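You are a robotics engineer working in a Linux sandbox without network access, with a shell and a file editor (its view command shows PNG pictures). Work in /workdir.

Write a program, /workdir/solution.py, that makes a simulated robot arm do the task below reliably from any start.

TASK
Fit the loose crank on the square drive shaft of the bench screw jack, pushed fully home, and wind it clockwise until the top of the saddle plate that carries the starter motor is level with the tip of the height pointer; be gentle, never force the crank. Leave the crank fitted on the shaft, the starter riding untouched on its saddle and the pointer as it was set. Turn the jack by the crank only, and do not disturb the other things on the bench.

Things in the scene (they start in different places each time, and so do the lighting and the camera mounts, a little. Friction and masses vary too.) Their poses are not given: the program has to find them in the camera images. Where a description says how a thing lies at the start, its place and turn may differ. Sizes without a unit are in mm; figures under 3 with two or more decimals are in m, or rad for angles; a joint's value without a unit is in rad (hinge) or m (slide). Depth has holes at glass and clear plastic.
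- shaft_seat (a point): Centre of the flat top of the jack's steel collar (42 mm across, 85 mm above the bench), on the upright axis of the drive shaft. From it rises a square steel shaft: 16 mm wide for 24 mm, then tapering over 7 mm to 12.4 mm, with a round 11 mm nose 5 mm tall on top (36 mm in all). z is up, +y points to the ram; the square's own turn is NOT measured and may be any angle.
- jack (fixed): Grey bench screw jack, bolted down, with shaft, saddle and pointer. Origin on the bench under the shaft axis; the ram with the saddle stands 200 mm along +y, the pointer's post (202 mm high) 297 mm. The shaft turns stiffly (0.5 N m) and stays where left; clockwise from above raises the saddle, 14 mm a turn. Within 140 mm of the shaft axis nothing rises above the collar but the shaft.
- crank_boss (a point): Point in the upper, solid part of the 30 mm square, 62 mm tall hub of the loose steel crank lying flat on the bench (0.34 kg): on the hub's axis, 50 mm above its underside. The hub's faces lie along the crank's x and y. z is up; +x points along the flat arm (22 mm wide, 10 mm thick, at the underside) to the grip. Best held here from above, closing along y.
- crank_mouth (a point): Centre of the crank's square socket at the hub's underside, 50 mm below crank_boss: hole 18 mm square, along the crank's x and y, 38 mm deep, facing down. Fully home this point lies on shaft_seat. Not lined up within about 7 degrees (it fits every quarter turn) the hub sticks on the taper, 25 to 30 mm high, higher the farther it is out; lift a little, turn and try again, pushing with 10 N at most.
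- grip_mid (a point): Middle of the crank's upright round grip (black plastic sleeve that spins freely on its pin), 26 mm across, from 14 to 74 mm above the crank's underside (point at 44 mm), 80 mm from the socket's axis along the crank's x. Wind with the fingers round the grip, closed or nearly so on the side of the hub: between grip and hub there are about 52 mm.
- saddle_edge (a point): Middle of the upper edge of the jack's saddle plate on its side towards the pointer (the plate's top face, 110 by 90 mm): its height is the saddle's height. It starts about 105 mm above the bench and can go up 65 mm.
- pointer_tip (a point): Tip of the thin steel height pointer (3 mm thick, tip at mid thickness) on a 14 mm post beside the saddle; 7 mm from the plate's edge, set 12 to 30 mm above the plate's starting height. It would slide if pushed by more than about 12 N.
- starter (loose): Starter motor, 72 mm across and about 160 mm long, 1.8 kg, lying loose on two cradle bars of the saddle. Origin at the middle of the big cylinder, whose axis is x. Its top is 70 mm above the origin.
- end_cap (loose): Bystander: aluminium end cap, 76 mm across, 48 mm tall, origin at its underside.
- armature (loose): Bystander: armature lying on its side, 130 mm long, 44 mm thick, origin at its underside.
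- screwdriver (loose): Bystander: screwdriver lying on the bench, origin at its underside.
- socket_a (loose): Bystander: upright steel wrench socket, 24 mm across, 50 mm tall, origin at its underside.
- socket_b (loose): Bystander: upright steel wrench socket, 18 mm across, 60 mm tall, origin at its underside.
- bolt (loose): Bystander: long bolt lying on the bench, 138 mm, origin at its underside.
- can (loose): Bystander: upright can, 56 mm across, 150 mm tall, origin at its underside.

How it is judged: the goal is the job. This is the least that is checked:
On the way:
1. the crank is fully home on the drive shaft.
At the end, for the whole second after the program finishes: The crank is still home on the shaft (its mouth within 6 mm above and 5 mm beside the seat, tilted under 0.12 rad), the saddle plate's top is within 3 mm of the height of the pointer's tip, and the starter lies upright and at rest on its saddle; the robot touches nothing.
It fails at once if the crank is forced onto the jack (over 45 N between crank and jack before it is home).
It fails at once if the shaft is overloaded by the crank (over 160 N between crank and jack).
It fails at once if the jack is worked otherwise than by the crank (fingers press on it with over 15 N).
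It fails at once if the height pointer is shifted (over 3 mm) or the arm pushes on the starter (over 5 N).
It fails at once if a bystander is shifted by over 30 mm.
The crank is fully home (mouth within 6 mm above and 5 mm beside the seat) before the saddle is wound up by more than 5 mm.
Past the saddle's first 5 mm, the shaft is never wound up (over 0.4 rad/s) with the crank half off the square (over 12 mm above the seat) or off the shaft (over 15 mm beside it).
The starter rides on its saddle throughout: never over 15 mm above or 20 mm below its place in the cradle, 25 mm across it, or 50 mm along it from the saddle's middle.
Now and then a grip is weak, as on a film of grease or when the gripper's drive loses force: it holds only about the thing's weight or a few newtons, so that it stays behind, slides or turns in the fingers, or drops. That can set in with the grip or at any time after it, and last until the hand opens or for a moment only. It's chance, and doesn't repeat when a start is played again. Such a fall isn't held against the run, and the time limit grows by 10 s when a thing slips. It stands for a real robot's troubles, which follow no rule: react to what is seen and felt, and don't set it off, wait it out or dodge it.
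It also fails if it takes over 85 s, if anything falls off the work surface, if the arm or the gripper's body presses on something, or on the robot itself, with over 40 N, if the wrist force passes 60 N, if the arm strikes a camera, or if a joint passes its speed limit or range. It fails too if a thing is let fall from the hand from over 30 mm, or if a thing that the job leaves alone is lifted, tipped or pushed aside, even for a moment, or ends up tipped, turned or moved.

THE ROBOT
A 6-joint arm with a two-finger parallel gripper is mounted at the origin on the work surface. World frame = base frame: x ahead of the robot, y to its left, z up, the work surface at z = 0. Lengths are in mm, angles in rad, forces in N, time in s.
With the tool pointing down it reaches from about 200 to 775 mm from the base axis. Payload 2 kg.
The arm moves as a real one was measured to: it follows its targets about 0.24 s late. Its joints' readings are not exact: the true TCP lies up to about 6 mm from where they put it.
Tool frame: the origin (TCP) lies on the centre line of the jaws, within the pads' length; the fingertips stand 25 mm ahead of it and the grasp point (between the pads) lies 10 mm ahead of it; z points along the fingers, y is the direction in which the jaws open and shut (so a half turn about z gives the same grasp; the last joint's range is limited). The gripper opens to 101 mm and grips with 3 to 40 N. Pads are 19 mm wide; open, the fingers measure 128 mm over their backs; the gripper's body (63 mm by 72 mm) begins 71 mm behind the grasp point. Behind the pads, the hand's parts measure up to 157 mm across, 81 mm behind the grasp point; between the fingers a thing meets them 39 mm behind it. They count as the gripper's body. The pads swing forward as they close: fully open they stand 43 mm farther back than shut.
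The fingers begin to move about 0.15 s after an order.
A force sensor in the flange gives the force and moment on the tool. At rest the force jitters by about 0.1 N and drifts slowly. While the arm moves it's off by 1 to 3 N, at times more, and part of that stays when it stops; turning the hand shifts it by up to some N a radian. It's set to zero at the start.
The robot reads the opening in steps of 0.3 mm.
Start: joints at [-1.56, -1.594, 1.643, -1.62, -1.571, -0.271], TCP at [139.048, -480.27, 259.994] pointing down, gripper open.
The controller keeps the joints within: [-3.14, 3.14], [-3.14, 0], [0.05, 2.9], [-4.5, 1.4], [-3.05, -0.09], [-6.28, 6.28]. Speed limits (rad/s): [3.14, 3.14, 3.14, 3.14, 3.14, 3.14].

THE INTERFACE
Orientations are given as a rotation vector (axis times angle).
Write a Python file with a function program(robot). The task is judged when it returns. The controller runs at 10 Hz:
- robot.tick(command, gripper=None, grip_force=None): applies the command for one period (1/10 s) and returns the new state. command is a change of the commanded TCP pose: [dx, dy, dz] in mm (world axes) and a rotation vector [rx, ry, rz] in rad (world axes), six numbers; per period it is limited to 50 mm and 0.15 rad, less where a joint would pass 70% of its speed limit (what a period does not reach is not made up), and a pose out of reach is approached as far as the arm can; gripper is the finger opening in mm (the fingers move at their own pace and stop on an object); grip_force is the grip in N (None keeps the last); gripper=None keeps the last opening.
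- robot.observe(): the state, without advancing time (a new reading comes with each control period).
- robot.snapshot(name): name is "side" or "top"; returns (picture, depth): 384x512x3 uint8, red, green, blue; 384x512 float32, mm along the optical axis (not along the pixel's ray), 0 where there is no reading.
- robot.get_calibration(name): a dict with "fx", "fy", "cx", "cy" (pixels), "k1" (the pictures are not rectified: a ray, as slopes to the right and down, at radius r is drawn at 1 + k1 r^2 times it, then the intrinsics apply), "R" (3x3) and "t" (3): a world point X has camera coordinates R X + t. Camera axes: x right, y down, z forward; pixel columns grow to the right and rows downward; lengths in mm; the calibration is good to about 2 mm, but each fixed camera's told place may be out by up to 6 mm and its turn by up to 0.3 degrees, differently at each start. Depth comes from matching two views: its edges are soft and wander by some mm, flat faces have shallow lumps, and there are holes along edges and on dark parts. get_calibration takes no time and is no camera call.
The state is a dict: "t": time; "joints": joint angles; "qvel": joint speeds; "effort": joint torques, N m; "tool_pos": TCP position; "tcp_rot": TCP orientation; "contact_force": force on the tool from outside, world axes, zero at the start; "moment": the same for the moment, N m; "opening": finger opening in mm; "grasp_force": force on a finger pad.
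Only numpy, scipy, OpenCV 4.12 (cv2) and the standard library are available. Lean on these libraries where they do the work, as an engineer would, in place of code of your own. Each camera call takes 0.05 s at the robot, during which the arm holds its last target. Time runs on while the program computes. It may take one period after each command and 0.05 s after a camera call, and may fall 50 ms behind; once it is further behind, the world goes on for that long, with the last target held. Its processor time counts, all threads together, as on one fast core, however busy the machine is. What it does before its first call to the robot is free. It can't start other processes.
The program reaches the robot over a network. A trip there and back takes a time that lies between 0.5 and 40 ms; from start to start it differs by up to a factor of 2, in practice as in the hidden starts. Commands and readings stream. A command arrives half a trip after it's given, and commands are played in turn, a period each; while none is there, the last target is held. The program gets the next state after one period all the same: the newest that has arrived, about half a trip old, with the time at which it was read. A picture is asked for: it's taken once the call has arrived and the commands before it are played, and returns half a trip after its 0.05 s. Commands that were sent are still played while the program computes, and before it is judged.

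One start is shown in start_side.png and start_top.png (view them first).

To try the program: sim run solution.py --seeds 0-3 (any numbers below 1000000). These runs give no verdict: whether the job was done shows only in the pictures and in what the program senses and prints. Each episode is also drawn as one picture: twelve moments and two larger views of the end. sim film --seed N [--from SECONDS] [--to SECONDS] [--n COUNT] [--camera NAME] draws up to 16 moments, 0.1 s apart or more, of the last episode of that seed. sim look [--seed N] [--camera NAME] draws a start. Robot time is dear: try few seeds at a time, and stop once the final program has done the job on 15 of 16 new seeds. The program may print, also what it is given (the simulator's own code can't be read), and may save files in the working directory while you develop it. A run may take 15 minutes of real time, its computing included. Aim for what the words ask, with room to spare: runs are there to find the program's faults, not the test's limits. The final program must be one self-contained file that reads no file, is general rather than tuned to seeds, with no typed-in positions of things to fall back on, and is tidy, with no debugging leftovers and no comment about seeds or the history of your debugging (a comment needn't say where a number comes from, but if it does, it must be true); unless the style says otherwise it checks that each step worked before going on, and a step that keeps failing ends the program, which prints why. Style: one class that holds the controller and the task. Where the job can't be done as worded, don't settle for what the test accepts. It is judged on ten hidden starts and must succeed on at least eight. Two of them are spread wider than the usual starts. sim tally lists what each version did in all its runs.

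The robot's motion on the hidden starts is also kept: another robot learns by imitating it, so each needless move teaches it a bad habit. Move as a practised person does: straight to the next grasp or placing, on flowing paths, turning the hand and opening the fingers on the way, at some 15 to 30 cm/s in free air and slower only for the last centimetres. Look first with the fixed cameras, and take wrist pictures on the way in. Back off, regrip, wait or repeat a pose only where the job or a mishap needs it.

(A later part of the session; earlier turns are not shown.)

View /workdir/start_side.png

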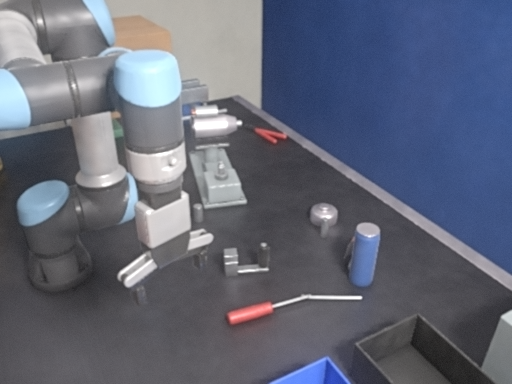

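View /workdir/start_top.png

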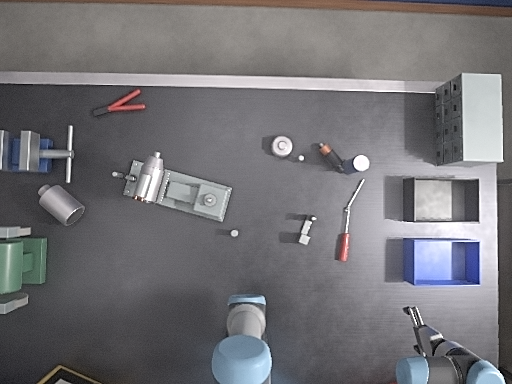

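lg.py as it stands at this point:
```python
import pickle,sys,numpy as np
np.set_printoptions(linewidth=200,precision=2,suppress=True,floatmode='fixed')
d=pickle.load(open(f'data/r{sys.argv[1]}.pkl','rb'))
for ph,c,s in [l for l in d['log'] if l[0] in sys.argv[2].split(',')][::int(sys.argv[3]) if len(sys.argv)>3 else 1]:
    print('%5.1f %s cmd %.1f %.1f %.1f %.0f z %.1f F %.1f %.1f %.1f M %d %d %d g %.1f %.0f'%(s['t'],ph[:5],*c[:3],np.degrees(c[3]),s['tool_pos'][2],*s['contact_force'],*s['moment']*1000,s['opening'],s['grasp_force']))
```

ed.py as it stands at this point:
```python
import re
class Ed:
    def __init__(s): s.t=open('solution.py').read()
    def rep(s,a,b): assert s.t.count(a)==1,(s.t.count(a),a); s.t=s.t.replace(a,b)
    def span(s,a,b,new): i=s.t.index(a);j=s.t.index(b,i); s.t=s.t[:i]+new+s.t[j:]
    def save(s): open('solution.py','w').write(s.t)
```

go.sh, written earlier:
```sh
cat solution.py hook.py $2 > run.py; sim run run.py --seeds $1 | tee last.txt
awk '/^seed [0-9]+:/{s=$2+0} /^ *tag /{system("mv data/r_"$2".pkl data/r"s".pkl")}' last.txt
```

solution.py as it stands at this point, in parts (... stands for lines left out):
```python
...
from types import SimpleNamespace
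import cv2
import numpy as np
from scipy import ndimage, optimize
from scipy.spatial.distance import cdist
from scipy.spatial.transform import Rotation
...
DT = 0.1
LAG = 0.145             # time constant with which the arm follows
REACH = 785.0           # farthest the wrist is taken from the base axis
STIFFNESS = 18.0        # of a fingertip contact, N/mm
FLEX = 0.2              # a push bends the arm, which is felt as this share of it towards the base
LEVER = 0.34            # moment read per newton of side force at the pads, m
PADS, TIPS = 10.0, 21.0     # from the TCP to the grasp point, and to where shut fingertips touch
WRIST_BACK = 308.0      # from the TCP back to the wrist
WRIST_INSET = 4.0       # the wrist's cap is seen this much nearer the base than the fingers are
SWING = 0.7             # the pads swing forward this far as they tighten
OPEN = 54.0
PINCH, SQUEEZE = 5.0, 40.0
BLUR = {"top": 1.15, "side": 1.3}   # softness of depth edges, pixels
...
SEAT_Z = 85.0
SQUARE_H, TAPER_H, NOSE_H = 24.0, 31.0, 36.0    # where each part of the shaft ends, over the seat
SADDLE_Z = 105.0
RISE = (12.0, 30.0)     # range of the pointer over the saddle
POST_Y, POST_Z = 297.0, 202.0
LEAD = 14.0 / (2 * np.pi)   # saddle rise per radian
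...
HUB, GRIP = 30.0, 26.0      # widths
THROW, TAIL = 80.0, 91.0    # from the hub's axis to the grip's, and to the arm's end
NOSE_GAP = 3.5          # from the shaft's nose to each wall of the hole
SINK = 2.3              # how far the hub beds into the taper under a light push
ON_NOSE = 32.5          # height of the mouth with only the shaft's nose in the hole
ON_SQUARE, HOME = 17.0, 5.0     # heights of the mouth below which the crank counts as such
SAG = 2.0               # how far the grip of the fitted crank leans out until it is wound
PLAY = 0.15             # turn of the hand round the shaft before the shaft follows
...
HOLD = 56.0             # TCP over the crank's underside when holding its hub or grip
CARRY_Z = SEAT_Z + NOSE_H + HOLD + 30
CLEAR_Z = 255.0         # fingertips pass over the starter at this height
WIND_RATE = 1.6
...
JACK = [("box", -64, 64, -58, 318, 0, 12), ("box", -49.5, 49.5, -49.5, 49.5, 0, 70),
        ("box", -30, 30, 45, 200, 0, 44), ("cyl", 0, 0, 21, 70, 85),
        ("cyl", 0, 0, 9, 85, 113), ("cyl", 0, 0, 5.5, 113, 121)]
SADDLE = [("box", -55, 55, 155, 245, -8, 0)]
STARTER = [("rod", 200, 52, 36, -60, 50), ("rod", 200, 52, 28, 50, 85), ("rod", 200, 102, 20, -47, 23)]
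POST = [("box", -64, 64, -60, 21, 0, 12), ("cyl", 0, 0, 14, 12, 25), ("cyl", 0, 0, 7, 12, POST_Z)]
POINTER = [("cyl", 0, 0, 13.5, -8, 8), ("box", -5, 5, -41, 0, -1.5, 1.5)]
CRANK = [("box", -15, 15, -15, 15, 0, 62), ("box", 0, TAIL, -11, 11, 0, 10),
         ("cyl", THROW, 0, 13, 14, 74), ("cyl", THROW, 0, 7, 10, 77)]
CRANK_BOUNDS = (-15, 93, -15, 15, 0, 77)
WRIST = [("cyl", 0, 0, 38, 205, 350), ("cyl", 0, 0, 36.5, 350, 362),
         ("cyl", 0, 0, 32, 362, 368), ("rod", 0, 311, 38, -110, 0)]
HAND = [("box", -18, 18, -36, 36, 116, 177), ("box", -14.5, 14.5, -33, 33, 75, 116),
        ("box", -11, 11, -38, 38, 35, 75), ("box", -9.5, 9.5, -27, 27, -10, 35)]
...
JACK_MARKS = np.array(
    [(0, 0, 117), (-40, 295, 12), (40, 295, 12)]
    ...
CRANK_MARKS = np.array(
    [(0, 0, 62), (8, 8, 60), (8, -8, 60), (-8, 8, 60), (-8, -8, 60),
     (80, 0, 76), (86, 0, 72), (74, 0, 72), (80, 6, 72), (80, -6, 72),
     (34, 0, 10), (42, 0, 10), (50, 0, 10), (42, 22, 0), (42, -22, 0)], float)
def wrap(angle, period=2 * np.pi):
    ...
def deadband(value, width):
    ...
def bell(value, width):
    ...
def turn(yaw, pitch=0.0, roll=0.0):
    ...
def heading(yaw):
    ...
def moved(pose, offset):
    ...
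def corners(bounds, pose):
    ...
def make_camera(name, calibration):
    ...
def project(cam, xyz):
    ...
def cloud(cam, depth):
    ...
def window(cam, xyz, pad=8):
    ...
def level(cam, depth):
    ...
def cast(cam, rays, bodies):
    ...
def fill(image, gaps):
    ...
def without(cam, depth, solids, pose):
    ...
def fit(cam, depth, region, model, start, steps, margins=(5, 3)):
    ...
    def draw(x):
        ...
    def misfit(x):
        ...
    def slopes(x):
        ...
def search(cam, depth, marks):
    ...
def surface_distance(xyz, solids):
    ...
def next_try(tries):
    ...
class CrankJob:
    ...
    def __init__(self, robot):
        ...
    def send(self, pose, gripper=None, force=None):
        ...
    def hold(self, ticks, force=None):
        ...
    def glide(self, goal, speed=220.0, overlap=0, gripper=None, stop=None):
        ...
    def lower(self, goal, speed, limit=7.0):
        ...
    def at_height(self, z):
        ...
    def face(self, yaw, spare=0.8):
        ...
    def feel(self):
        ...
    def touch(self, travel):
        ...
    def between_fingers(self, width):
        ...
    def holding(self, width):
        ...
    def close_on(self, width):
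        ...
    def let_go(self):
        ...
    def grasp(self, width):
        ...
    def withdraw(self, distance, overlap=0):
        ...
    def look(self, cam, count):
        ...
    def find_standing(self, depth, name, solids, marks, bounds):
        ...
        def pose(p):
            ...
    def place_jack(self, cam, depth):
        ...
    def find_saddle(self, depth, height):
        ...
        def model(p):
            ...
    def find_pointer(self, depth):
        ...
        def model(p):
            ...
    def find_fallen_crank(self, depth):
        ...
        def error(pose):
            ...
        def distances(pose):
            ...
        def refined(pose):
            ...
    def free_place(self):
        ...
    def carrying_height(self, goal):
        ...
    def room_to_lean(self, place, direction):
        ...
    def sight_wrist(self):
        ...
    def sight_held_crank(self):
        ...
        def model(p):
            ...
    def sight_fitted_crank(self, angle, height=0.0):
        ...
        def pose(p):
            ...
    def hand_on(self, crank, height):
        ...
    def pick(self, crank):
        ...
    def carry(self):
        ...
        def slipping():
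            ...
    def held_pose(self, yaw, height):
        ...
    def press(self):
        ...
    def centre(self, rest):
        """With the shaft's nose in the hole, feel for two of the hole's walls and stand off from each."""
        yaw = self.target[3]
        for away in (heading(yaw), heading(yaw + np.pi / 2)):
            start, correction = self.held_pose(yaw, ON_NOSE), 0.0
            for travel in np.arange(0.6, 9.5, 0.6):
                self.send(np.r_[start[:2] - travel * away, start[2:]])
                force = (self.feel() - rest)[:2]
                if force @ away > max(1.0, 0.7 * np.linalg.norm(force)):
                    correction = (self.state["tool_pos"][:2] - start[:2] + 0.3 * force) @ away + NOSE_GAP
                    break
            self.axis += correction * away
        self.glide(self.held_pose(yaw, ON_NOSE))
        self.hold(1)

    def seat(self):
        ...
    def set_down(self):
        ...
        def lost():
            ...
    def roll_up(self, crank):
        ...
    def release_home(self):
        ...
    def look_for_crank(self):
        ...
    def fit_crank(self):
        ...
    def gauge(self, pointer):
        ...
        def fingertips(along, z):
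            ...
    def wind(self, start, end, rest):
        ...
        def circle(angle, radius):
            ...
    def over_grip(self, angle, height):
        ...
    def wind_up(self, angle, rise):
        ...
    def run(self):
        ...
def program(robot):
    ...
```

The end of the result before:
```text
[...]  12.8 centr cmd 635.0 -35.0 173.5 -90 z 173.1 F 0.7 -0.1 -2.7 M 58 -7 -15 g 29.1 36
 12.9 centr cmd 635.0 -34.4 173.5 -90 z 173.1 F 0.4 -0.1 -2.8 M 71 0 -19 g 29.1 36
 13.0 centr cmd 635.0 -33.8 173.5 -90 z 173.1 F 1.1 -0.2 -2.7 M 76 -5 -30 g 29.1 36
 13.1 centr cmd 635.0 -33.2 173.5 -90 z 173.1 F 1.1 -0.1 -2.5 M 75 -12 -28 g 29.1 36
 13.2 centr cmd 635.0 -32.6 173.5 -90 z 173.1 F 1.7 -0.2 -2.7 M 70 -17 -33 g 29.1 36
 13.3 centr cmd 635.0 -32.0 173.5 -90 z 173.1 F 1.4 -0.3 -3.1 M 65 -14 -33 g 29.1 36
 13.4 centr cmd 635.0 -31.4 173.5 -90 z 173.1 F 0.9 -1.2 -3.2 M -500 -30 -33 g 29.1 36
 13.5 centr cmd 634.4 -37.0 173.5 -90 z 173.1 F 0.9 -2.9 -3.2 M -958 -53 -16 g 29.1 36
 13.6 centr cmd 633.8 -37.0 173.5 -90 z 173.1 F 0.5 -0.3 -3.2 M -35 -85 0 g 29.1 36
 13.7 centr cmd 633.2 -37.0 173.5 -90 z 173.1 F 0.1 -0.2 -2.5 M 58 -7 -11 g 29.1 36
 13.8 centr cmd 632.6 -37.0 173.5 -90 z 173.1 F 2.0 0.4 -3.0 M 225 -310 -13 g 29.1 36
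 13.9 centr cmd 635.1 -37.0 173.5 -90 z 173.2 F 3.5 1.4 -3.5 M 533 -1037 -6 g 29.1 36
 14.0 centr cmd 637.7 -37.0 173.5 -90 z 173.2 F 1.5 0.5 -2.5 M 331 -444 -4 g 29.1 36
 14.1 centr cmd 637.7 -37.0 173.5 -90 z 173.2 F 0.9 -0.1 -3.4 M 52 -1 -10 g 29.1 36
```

```bash
cd /workdir && cat > xn.py <<'E'
def tweak(job,rec):
    s=job.seat
    def s2(): job.axis+=-5.*heading(job.target[3]);return s()
    def stop(*a): raise RuntimeError('test over')
    job.seat=s2;job.gauge=stop
E
bash go.sh 16 xn.py | grep -vE "find_|tag"; python3 lg.py 16 press 3 | head -50
```

```text
seed 16: ran (21.98 s, 0.47 s of it while the program computed)
  peaks (forces smoothed over 0.04 s; joint_speed as a share of its limit): {'wrist_N': 6.96, 'joint_speed': 0.6}
  printed:
    0.8-0.8 place_jack [591.97  27.01  -0.21] 
    3.5-3.6 sight_wrist None [-3.94  1.    0.  ]
    3.6-4.3 lower True 
    4.3-5.4 close_on True [ 457.09 -151.04]
    1.1-5.4 pick True 
    5.4-5.4 carrying_height 207.0 
    7.4-7.5 sight_wrist None [-5.3 -0.1  0. ]
    7.6-7.7 place_jack [589.91  20.04  -1.41] 
    7.5-7.8 sight_held_crank True ((array([-0.87,  0.  ]), 0.89), array([596.05,  24.81]))
    5.4-7.8 carry True 
    7.8-8.5 lower True 
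    8.5-13.3 press 29.56461474782529 (array([594.8 ,  25.69]), -18)
    14.6-15.6 centre None (array([599.29,  25.06]), -61)
    15.6-20.1 press -0.8399627213300676 (array([597.78,  24.34]), -61)
    7.8-20.2 seat True 
    20.2-20.4 sight_fitted_crank (-0.9833833408997418, 0.07814202947988422) ((array([-0.98,  0.08]), 0.98), array([597.78,  24.34]))
    20.2-20.6 release_home -1.0584788267548082 
    1.1-20.6 fit_crank -1.0584788267548082 
    STOPPED test over
    peak {'pick': 6, 'lower': 8, 'close_on': 11, 'carry': 8, 'press': 10, 'seat': 11, 'centre': 7, 'release_home': 7}
seed 16 drawn, picture: /workdir/pics/film_56_16.png
1 run
  8.6 press cmd 591.5 26.3 180.0 -18 z 184.4 F -3.5 4.5 -3.5 M 198 206 161 g 29.1 36
  8.9 press cmd 591.5 26.3 179.4 -18 z 180.1 F -2.3 4.8 -2.9 M 209 166 155 g 29.1 36
  9.2 press cmd 591.5 26.3 178.0 -18 z 178.8 F -2.8 4.7 -3.0 M 214 171 154 g 29.1 36
  9.5 press cmd 591.5 26.3 176.6 -18 z 177.4 F -2.6 4.6 -3.0 M 200 185 151 g 29.1 36
  9.8 press cmd 591.5 26.3 175.2 -18 z 176.1 F -3.7 4.6 -0.4 M 219 372 152 g 29.1 36
 10.1 press cmd 591.6 27.9 176.5 -18 z 175.9 F -7.3 3.3 3.9 M -355 1638 129 g 29.1 37
 10.4 press cmd 590.3 27.7 175.0 -18 z 176.0 F -1.6 3.8 -1.1 M -18 -283 147 g 29.1 36
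 10.7 press cmd 589.6 26.5 176.2 -18 z 175.8 F -0.0 5.0 2.0 M 323 -848 170 g 29.1 37
 11.0 press cmd 590.0 24.3 175.9 -18 z 176.0 F -2.3 7.0 1.6 M 1109 -303 206 g 29.1 37
 11.3 press cmd 592.1 23.3 176.0 -18 z 176.0 F -4.4 7.7 2.0 M 1305 718 190 g 29.1 37
 11.6 press cmd 594.3 24.2 175.9 -18 z 176.0 F -5.4 5.3 1.2 M 435 1100 180 g 29.1 37
 11.9 press cmd 594.9 25.6 174.8 -18 z 175.6 F -2.1 4.3 -3.4 M 235 60 159 g 29.1 36
 12.2 press cmd 595.0 25.6 173.5 -18 z 174.3 F -3.0 5.0 -2.8 M 164 66 169 g 29.1 36
 12.5 press cmd 595.0 25.6 172.1 -18 z 173.0 F -3.1 4.3 -2.6 M 180 110 157 g 29.1 36
 12.8 press cmd 595.0 25.6 170.6 -18 z 171.6 F -2.7 3.8 -3.4 M 174 147 140 g 29.1 36
 13.1 press cmd 595.0 25.6 170.7 -18 z 170.5 F -5.4 4.7 5.7 M 283 997 152 g 29.1 37
 15.7 press cmd 599.4 24.9 171.9 -61 z 173.1 F -0.8 6.0 -2.4 M 293 51 144 g 29.1 37
 16.0 press cmd 599.4 24.9 170.7 -61 z 171.8 F -1.4 5.5 -3.2 M 278 84 144 g 29.1 37
 16.3 press cmd 599.4 24.9 168.5 -61 z 170.1 F -1.0 5.7 -3.1 M 288 79 155 g 29.1 37
 16.6 press cmd 599.4 24.9 166.2 -61 z 167.8 F -1.3 5.4 -3.0 M 213 232 157 g 29.1 37
 16.9 press cmd 599.1 24.8 164.9 -61 z 165.7 F -3.5 4.2 -0.1 M -148 868 146 g 29.1 37
 17.2 press cmd 598.4 24.2 163.5 -61 z 164.6 F -2.7 5.0 -1.3 M -55 667 165 g 29.1 37
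 17.5 press cmd 598.1 24.0 161.5 -61 z 163.0 F -1.6 5.9 -2.2 M 197 210 153 g 29.1 37
 17.8 press cmd 598.1 24.0 156.9 -61 z 160.3 F -0.9 6.0 -3.1 M 291 87 155 g 29.1 37
 18.1 press cmd 598.1 24.0 152.5 -61 z 156.0 F -1.4 5.8 -2.6 M 299 71 160 g 29.1 37
 18.4 press cmd 598.1 24.0 148.0 -61 z 151.6 F -0.7 6.0 -3.1 M 289 89 172 g 29.1 37
 18.7 press cmd 598.1 24.0 145.0 -61 z 147.2 F -1.3 5.8 -2.6 M 284 95 161 g 29.1 37
 19.0 press cmd 598.1 24.0 143.3 -61 z 144.5 F -1.7 6.2 -3.1 M 311 132 169 g 29.1 37
 19.3 press cmd 598.1 24.0 142.2 -61 z 142.9 F -1.8 5.9 -3.0 M 299 157 157 g 29.1 37
 19.6 press cmd 598.1 24.0 141.1 -61 z 141.7 F -1.1 6.1 -2.5 M 314 145 168 g 29.1 37
 19.9 press cmd 598.1 24.0 140.0 -61 z 140.6 F -1.2 6.2 -2.7 M 332 138 173 g 29.1 37
```

```bash
cd /workdir && python3 lg.py 16 carry,lower,centre | tail -20
```

```text
  7.2 carry cmd 595.8 26.1 207.0 -18 z 206.8 F -2.8 5.1 -4.1 M 304 126 152 g 29.1 36
  7.3 carry cmd 595.8 26.1 207.0 -18 z 206.7 F -3.5 4.1 -3.9 M 271 148 146 g 29.1 36
  7.4 carry cmd 595.8 26.1 207.0 -18 z 206.7 F -2.7 4.4 -3.5 M 236 202 158 g 29.1 36
  7.9 lower cmd 595.6 26.1 205.7 -18 z 206.6 F -3.1 3.8 -3.3 M 168 198 137 g 29.1 36
  8.0 lower cmd 595.0 26.2 201.9 -18 z 206.4 F -2.8 3.8 -3.2 M 179 200 151 g 29.1 36
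  8.1 lower cmd 594.1 26.2 196.5 -18 z 205.2 F -2.9 4.3 -3.3 M 192 194 150 g 29.1 36
  8.2 lower cmd 593.2 26.2 190.5 -18 z 202.4 F -3.2 4.1 -3.0 M 189 208 156 g 29.1 36
  8.3 lower cmd 592.3 26.3 185.1 -18 z 198.3 F -3.0 4.7 -3.4 M 207 186 153 g 29.1 36
  8.4 lower cmd 591.7 26.3 181.3 -18 z 193.3 F -3.0 3.9 -3.0 M 180 215 147 g 29.1 36
  8.5 lower cmd 591.5 26.3 180.0 -18 z 188.3 F -3.8 5.1 -4.1 M 200 206 155 g 29.1 36
 14.7 centr cmd 594.6 26.1 173.5 -61 z 173.2 F -1.2 5.8 -3.5 M 275 112 156 g 29.1 36
 14.8 centr cmd 594.3 26.6 173.5 -61 z 173.2 F -0.9 5.5 -4.1 M 255 113 148 g 29.1 36
 14.9 centr cmd 594.0 27.1 173.5 -61 z 173.2 F -0.8 5.6 -2.7 M 260 62 158 g 29.1 36
 15.0 centr cmd 593.7 27.6 173.5 -61 z 173.2 F -0.8 5.1 -3.2 M 159 -48 150 g 29.1 36
 15.1 centr cmd 593.4 28.2 173.5 -61 z 173.2 F 0.7 4.1 -3.8 M -300 -446 154 g 29.1 36
 15.2 centr cmd 595.7 22.9 173.5 -61 z 173.2 F 1.2 3.1 -4.5 M -717 -835 140 g 29.1 36
 15.3 centr cmd 595.2 22.6 173.5 -61 z 173.2 F 0.1 5.3 -3.5 M 115 -291 158 g 29.1 36
 15.4 centr cmd 597.3 23.7 173.5 -61 z 173.1 F -1.9 6.0 -3.2 M 285 112 157 g 29.1 37
 15.5 centr cmd 599.4 24.9 173.5 -61 z 173.1 F -1.8 5.0 -3.4 M 245 149 143 g 29.1 37
 15.6 centr cmd 599.4 24.9 173.5 -61 z 173.2 F -1.2 5.8 -3.4 M 264 95 152 g 29.1 37
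```

```bash
cd /workdir && python3 - <<'E'
from ed import Ed
e=Ed()
e.rep('''            self.axis += correction * away
        self.glide(''','''            self.axis += correction * away
            self.glide(''')
e.rep("max(1.0, 0.7 * np.linalg.norm(force))","max(1.2, 0.7 * np.linalg.norm(force))")
e.save()
E
awk 'length>120' solution.py; md5sum solution.py; sim run solution.py --seeds 200-203 | grep -v drawn
```

```text
04267c0c6cacff81b498c4ef301b8ed8  solution.py
seed 200: ran (42.12 s, 0.42 s of it while the program computed)
  peaks (forces smoothed over 0.04 s; joint_speed as a share of its limit): {'wrist_N': 14.29, 'joint_speed': 0.4}
  printed:
    Crank fitted. The saddle was wound up by 22.8 mm and is hidden by the arm.
seed 201: ran (49.01 s, 0.44 s of it while the program computed)
  peaks (forces smoothed over 0.04 s; joint_speed as a share of its limit): {'wrist_N': 21.82, 'joint_speed': 0.32}
  printed:
    Crank fitted. The saddle was wound up by 29.1 mm and is seen +0.1 mm from the pointer.
seed 202: ran (42.9 s, 0.43 s of it while the program computed)
  peaks (forces smoothed over 0.04 s; joint_speed as a share of its limit): {'wrist_N': 18.45, 'joint_speed': 0.36}
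  printed:
    Crank fitted. The saddle was wound up by 28.5 mm and is seen -0.3 mm from the pointer.
seed 203: ran (48.35 s, 0.43 s of it while the program computed)
  peaks (forces smoothed over 0.04 s; joint_speed as a share of its limit): {'wrist_N': 11.72, 'joint_speed': 0.52}
  printed:
    The crank is not home yet: it slipped, fell or stuck. Taking it afresh.
    Crank fitted. The saddle was wound up by 27.4 mm and is seen +0.4 mm from the pointer.
4 run
```

```bash
cd /workdir && sim film --seed 203 --from 4.5 --to 20 --n 16 --camera side | tail -1; cp $(ls -t pics/part_*_203.png | head -1) pics/v203.png; sim run solution.py --seeds 204-207 | grep -v drawn
```

View /workdir/pics/v203.png

```text
picture: /workdir/pics/part_7_203.png
seed 204: ran (41.95 s, 0.47 s of it while the program computed)
  peaks (forces smoothed over 0.04 s; joint_speed as a share of its limit): {'wrist_N': 22.27, 'joint_speed': 0.44}
  printed:
    Crank fitted. The saddle was wound up by 24.2 mm and is hidden by the arm.
seed 205: ran (49.77 s, 0.47 s of it while the program computed)
  peaks (forces smoothed over 0.04 s; joint_speed as a share of its limit): {'wrist_N': 12.7, 'joint_speed': 0.52}
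  printed:
    The crank is not home yet: it slipped, fell or stuck. Taking it afresh.
    Crank fitted. The saddle was wound up by 29.3 mm and is seen -0.0 mm from the pointer.
seed 206: ran (43.97 s, 0.43 s of it while the program computed)
  peaks (forces smoothed over 0.04 s; joint_speed as a share of its limit): {'wrist_N': 12.1, 'joint_speed': 0.52}
  printed:
    Crank fitted. The saddle was wound up by 24.8 mm and is hidden by the arm.
seed 207: ran (53.89 s, 1.05 s of it while the program computed)
  peaks (forces smoothed over 0.04 s; joint_speed as a share of its limit): {'wrist_N': 20.73, 'joint_speed': 0.57}
  printed:
    The crank is not home yet: it slipped, fell or stuck. Taking it afresh.
    Crank fitted. The saddle was wound up by 29.6 mm and is seen -0.0 mm from the pointer.
4 run
```

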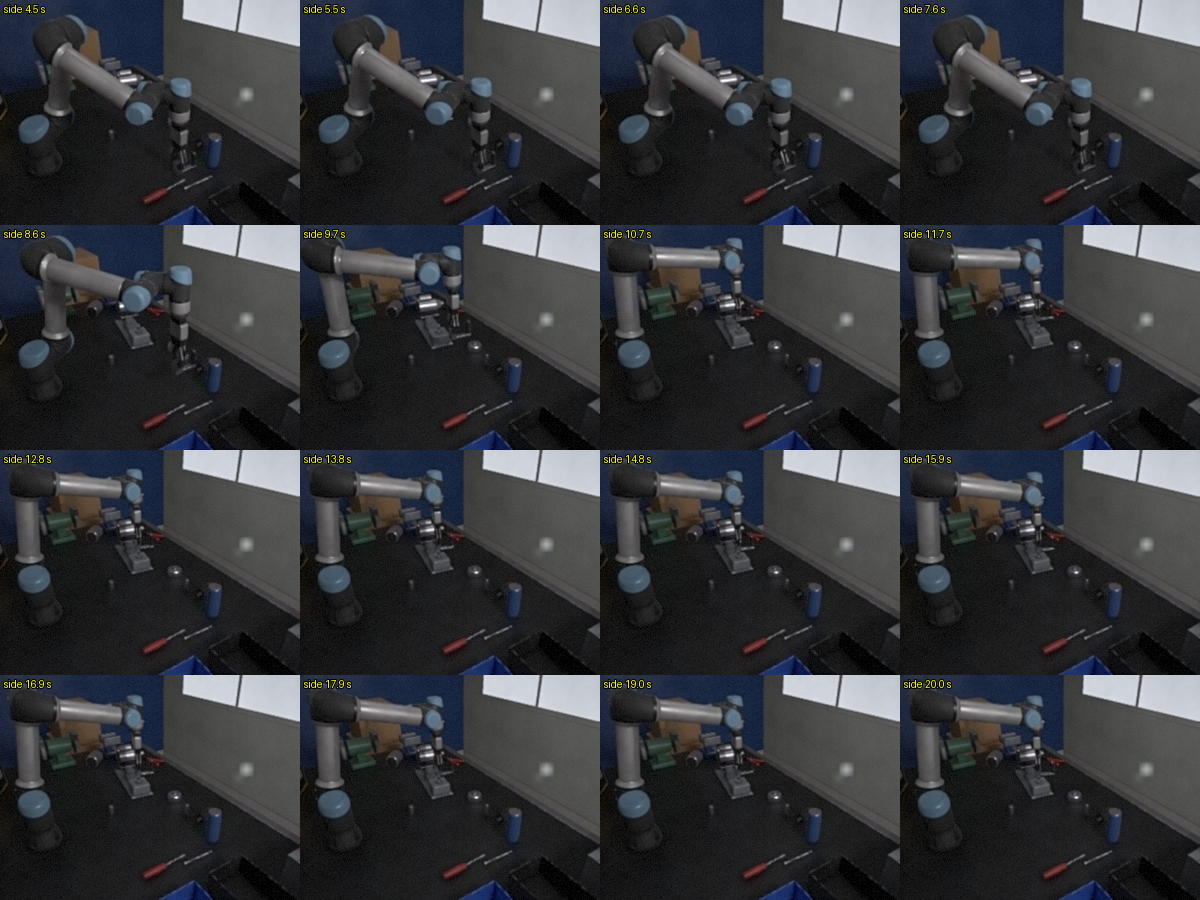

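```bash
cd /workdir && for s in 205 207; do sim film --seed $s --from 4.5 --to 15.5 --n 12 --camera side | tail -1; cp $(ls -t pics/part_*_$s.png | head -1) pics/v$s.png; done; sim tally | tail -1; python3 - <<'E'
import pickle,glob,itertools
for f in sorted(glob.glob('/workdir/data/r[0-9]*.pkl')):
    d=pickle.load(open(f,'rb'))
    print(f[14:-4],[round(min(l[2]['grasp_force'] for l in list(g)[:4])) for ph,g in itertools.groupby(d['log'],lambda l:l[0]) if ph=='carry'],end='; ')
E
```

View /workdir/pics/v205.png

View /workdir/pics/v207.png

```text
picture: /workdir/pics/part_8_205.png
picture: /workdir/pics/part_9_207.png
version 31, solution.py as it stands: 8 runs, on seeds 200-207; peak wrist force 22 N, highest fall 0 mm, largest shift of a thing to be left alone 0 mm
r0 []; r1 []; r10 [5, 36, 35]; r101 [36]; r106 [36]; r11 [35, 36]; r12 [36, 36]; r13 [36]; r14 [36]; r15 [36]; r16 [36]; r17 [34]; r18 [36]; r19 [36]; r1b [35]; r1m [35]; r2 []; r20 [36]; r21 [36, 37, 36]; r22 [35, 36]; r2m [36]; r3 []; r3m [34]; r4 []; r4m [8]; r5 [35]; r6 [35]; r7 [35]; r8 [34]; r9 [35];
```

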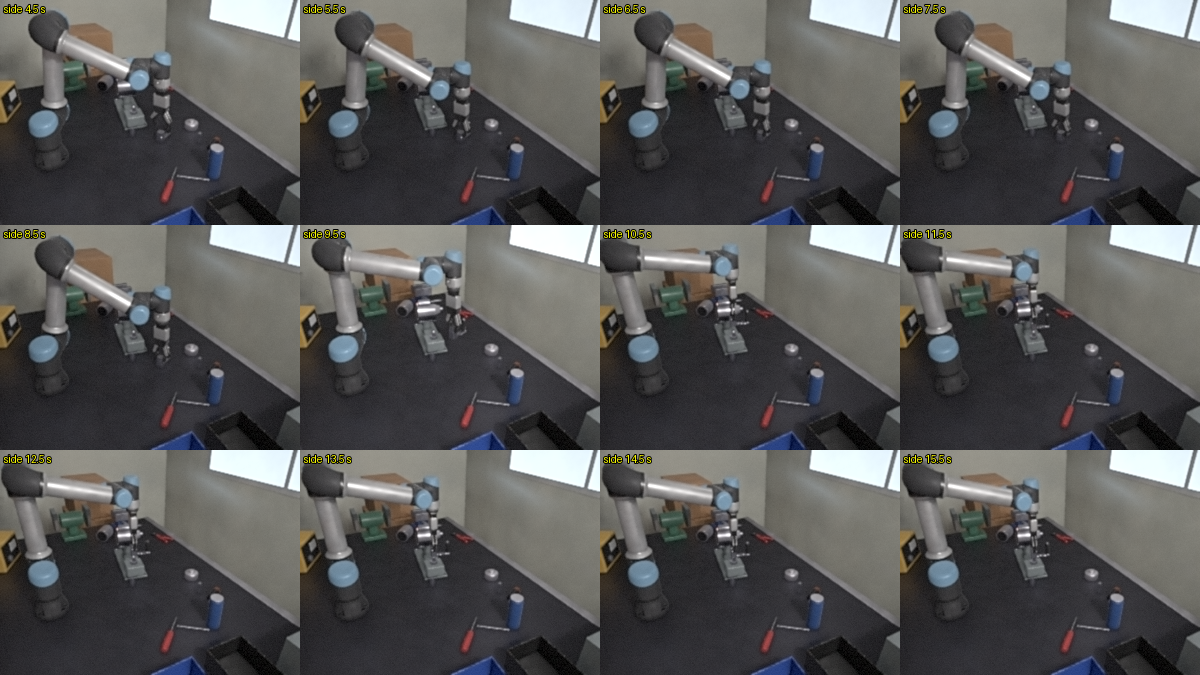

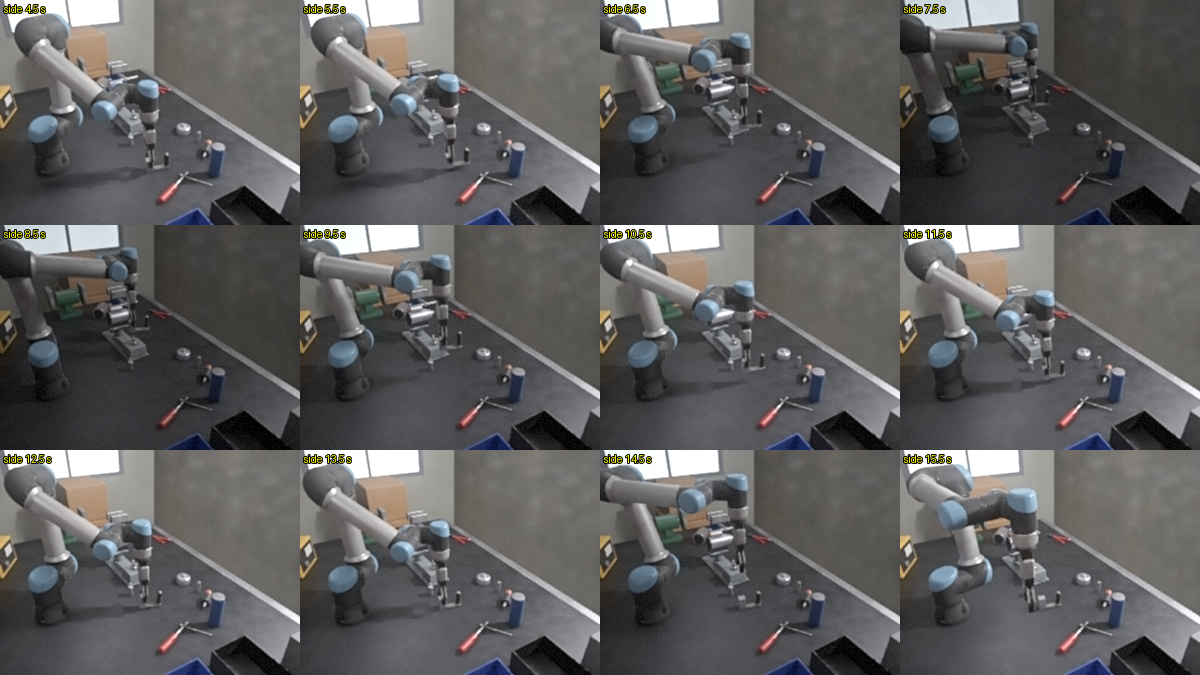

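```bash
cd /workdir && cat > xn.py <<'E'
def tweak(job,rec):
    def stop(*a): raise RuntimeError('test over')
    job.set_down=stop;job.gauge=stop
E
bash go.sh 207 xn.py | grep -vE "tag"; python3 lg.py 207 close_on,carry | head -16
```

```text
seed 207: ran (16.9 s, 0.32 s of it while the program computed)
  peaks (forces smoothed over 0.04 s; joint_speed as a share of its limit): {'wrist_N': 9.31, 'joint_speed': 0.22}
  printed:
    0.8-0.8 find_standing [458.52  83.01   0.     0.05   0.     0.  ] 
    0.8-0.8 place_jack [458.58  83.14  -0.64] 
    0.8-1.0 find_standing [ 372.45 -252.36    0.     -0.23    0.      0.  ] 
    1.0-1.0 find_pointer [444.94 378.65 134.36   0.05   0.     0.  ] 
    1.0-1.0 find_saddle (105.52061425237338, 1.0) 
    2.9-3.0 sight_wrist None [-2.07 -0.28  0.  ]
    3.0-3.7 lower True 
    3.7-4.9 close_on True [ 374.24 -253.28]
    1.0-4.9 pick True 
    4.9-4.9 carrying_height 207.0 
    7.5-7.6 sight_wrist None [-2.61 -1.23  0.  ]
    7.8-7.8 place_jack [461.36  94.81  -1.38] 
    7.6-7.9 sight_held_crank True ((array([-3.03, -0.04]), 0.91), array([461.06,  84.68]))
    4.9-7.9 carry True 
    7.9-8.6 lower True 
    8.6-15.0 press -0.3141254831764968 (array([461.83,  83.66]), -13)
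    7.9-15.1 seat True 
    15.1-15.3 sight_fitted_crank (-0.21634883101545085, -1.1052230244942525) ((array([-0.22, -1.11]), 0.98), array([461.83,  83.66]))
    15.1-15.6 release_home -0.22829497520876674 
    1.0-15.6 fit_crank -0.22829497520876674 
    STOPPED test over
    peak {'pick': 3, 'lower': 5, 'close_on': 3, 'carry': 6, 'press': 5, 'seat': 10, 'release_home': 3}
seed 207 drawn, picture: /workdir/pics/film_65_207.png
1 run
  3.8 close cmd 374.5 -252.1 55.3 -13 z 65.4 F -0.3 2.1 -1.1 M 21 6 -9 g 53.9 0
  3.9 close cmd 374.5 -252.1 55.3 -13 z 60.2 F -0.6 1.4 -1.2 M 4 -6 -5 g 53.6 0
  4.0 close cmd 374.5 -252.1 55.3 -13 z 57.5 F -0.1 1.9 -0.2 M 18 -8 -25 g 43.6 0
  4.1 close cmd 374.5 -252.1 55.3 -13 z 56.3 F 0.1 1.6 -0.3 M 17 -2 -12 g 40.7 0
  4.2 close cmd 374.5 -252.1 55.3 -13 z 55.7 F 0.3 1.7 -0.4 M 8 -11 -8 g 38.1 0
  4.3 close cmd 374.5 -252.1 55.3 -13 z 55.5 F -0.1 1.4 -0.2 M 22 1 -13 g 36.2 0
  4.4 close cmd 374.5 -252.1 55.3 -13 z 55.4 F 0.2 2.0 0.2 M -92 16 -20 g 34.6 1
  4.5 close cmd 374.5 -252.1 55.3 -13 z 55.4 F -2.0 -1.4 1.7 M -1128 454 -41 g 33.3 2
  4.6 close cmd 374.4 -252.7 55.7 -13 z 55.5 F -1.8 -1.8 1.7 M -1299 481 -59 g 31.7 2
  4.7 close cmd 374.2 -253.3 56.0 -13 z 55.6 F -0.9 -0.9 1.6 M -886 292 -75 g 30.4 5
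  4.8 close cmd 374.2 -253.3 56.0 -13 z 55.7 F -1.6 -0.3 2.0 M -643 342 -118 g 29.7 22
  4.9 close cmd 374.2 -253.3 56.0 -13 z 55.9 F -0.0 1.3 -0.5 M -16 -180 -69 g 29.1 35
  5.0 carry cmd 374.2 -253.3 60.6 -13 z 55.9 F 0.7 1.5 -2.1 M 80 -397 -46 g 29.1 35
  5.1 carry cmd 374.2 -253.3 73.7 -13 z 56.5 F 0.1 1.4 -4.6 M 31 105 -12 g 29.1 36
  5.2 carry cmd 374.2 -253.3 93.8 -13 z 60.3 F 0.0 0.4 -5.0 M 21 74 -2 g 29.1 36
  5.3 carry cmd 374.2 -253.3 118.4 -13 z 69.5 F -1.0 2.5 -3.8 M 26 85 -11 g 29.1 36
```

```bash
cd /workdir && sim run solution.py --seeds 208-211 | grep -v drawn
```

```text
seed 208: ran (41.77 s, 0.48 s of it while the program computed)
  peaks (forces smoothed over 0.04 s; joint_speed as a share of its limit): {'wrist_N': 22.67, 'joint_speed': 0.31}
  printed:
    Crank fitted. The saddle was wound up by 16.2 mm and is seen -0.4 mm from the pointer.
seed 209: ran (41.63 s, 0.47 s of it while the program computed)
  peaks (forces smoothed over 0.04 s; joint_speed as a share of its limit): {'wrist_N': 16.32, 'joint_speed': 0.37}
  printed:
    Crank fitted. The saddle was wound up by 22.6 mm and is hidden by the arm.
seed 210: ran (36.88 s, 0.47 s of it while the program computed)
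  peaks (forces smoothed over 0.04 s; joint_speed as a share of its limit): {'wrist_N': 14.27, 'joint_speed': 0.54}
  printed:
    Crank fitted. The saddle was wound up by 22.4 mm and is seen -0.1 mm from the pointer.
seed 211: ran (49.88 s, 0.5 s of it while the program computed)
  peaks (forces smoothed over 0.04 s; joint_speed as a share of its limit): {'wrist_N': 14.0, 'joint_speed': 0.34}
  printed:
    Crank fitted. The saddle was wound up by 25.6 mm and is seen +0.2 mm from the pointer.
4 run
```

```bash
cd /workdir && sim run solution.py --seeds 212-215 | grep -v drawn; sim tally | tail -8; md5sum solution.py; python3 - <<'E'
import cv2,glob,numpy as np
T=[]
for s in range(200,216):
    f=sorted(glob.glob(f'/workdir/pics/film_*_{s}.png'))[0];I=cv2.imread(f)[675:,600:][70:270,170:370]
    I=cv2.resize(I,(360,360),interpolation=cv2.INTER_CUBIC);cv2.putText(I,str(s),(5,22),0,.7,(0,255,255),2);T.append(I)
cv2.imwrite('/workdir/pics/ends.png',np.vstack([np.hstack(T[i:i+4]) for i in range(0,16,4)]))
E
```

View /workdir/pics/ends.png

```text
seed 212: ran (44.75 s, 0.47 s of it while the program computed)
  peaks (forces smoothed over 0.04 s; joint_speed as a share of its limit): {'wrist_N': 11.73, 'joint_speed': 0.29}
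  printed:
    Crank fitted. The saddle was wound up by 28.0 mm and is seen -0.1 mm from the pointer.
seed 213: ran (41.95 s, 0.47 s of it while the program computed)
  peaks (forces smoothed over 0.04 s; joint_speed as a share of its limit): {'wrist_N': 18.85, 'joint_speed': 0.32}
  printed:
    Crank fitted. The saddle was wound up by 15.9 mm and is seen +0.1 mm from the pointer.
seed 214: ran (44.94 s, 0.49 s of it while the program computed)
  peaks (forces smoothed over 0.04 s; joint_speed as a share of its limit): {'wrist_N': 12.12, 'joint_speed': 0.61}
  printed:
    Crank fitted. The saddle was wound up by 25.7 mm and is seen -0.4 mm from the pointer.
seed 215: ran (38.18 s, 0.5 s of it while the program computed)
  peaks (forces smoothed over 0.04 s; joint_speed as a share of its limit): {'wrist_N': 14.61, 'joint_speed': 0.61}
  printed:
    Crank fitted. The saddle was wound up by 17.7 mm and is seen -0.1 mm from the pointer.
4 run
version 25, run.py: 1 runs, on seeds 22; peak wrist force 12 N, highest fall 114 mm, largest shift of a thing to be left alone 0 mm
version 26, solution.py: 8 runs, on seeds 100-107; peak wrist force 24 N, highest fall 0 mm, largest shift of a thing to be left alone 0 mm
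version 27, run.py: 1 runs, on seeds 101; peak wrist force 6 N, highest fall 0 mm, largest shift of a thing to be left alone 0 mm
version 28, run.py: 1 runs, on seeds 106; peak wrist force 12 N, highest fall 0 mm, largest shift of a thing to be left alone 0 mm
version 29, run.py: 1 runs, on seeds 106; peak wrist force 5 N, highest fall 0 mm, largest shift of a thing to be left alone 0 mm
version 30, run.py: 1 runs, on seeds 16; peak wrist force 7 N, highest fall 0 mm, largest shift of a thing to be left alone 0 mm
version 31, solution.py as it stands: 16 runs, on seeds 200-215; peak wrist force 23 N, highest fall 0 mm, largest shift of a thing to be left alone 0 mm
version 32, run.py: 1 runs, on seeds 207; peak wrist force 9 N, highest fall 0 mm, largest shift of a thing to be left alone 0 mm
04267c0c6cacff81b498c4ef301b8ed8  solution.py
```

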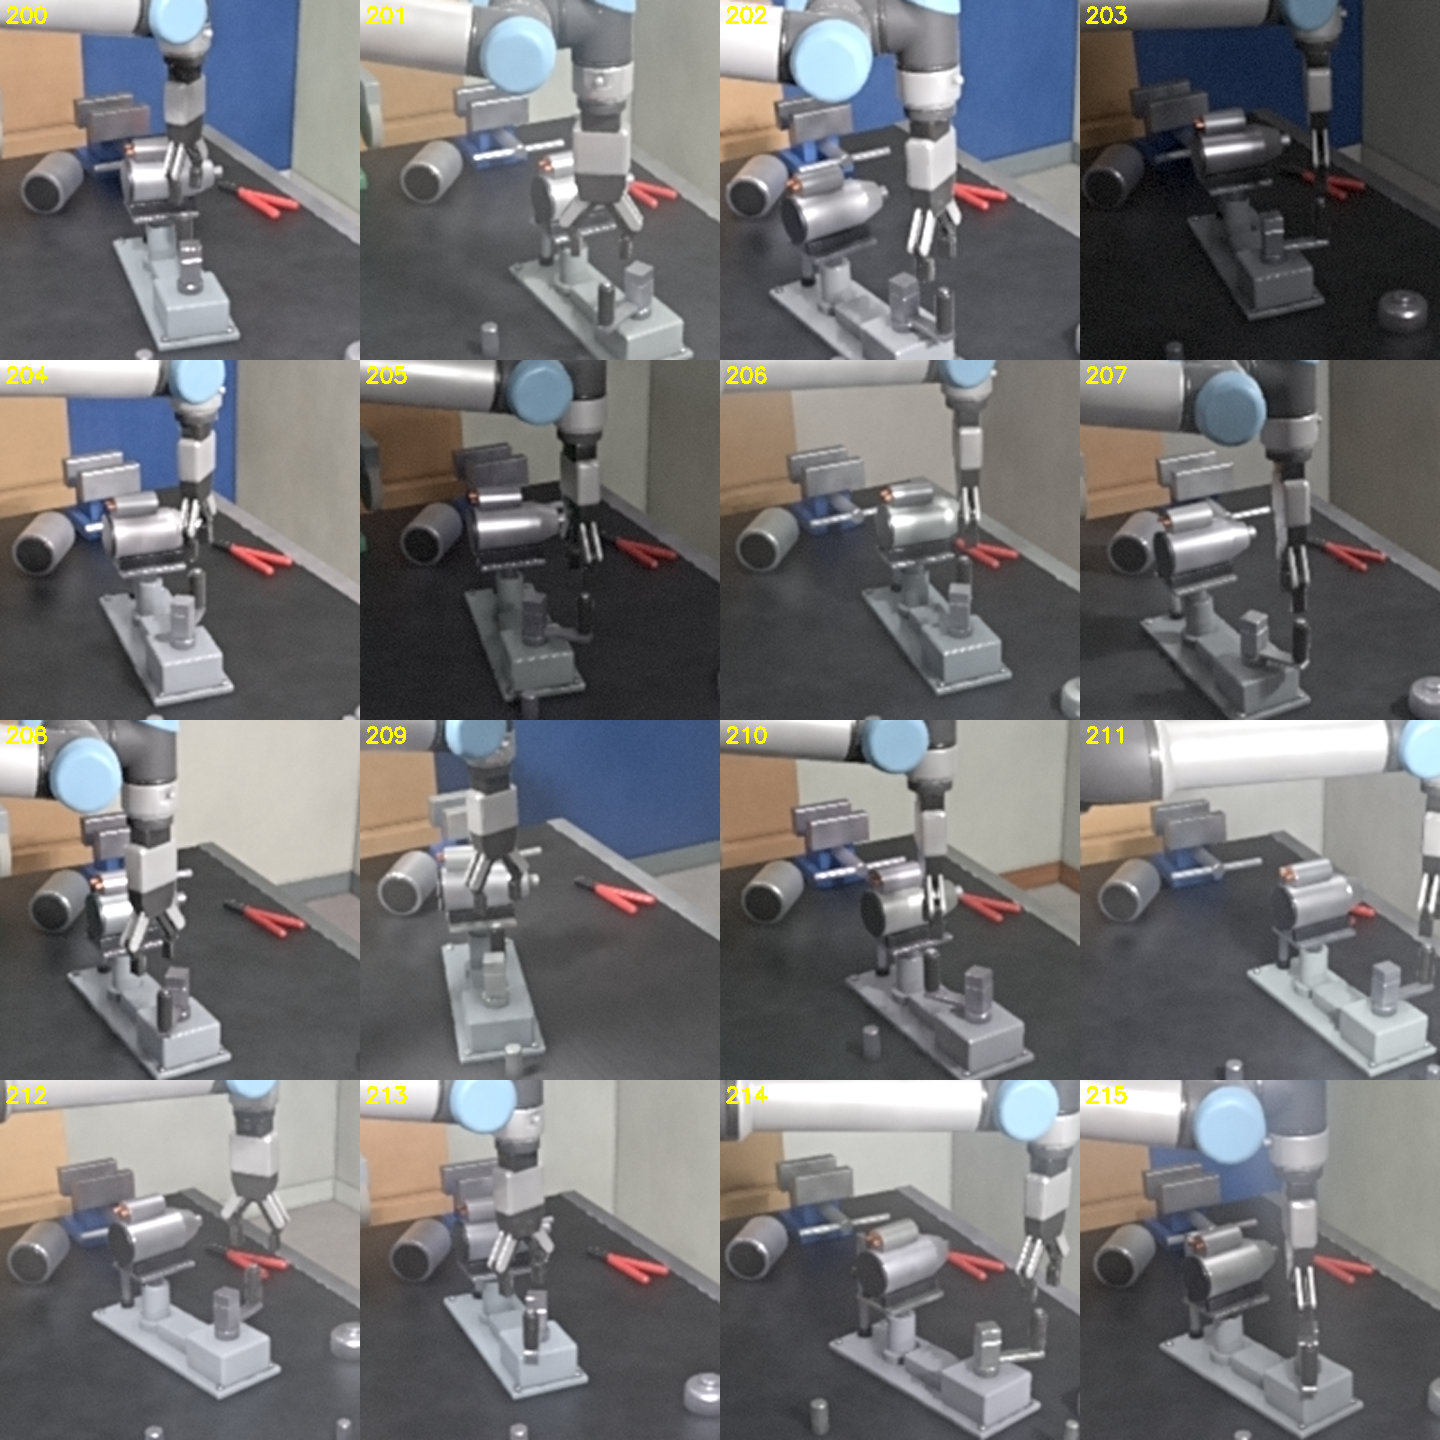

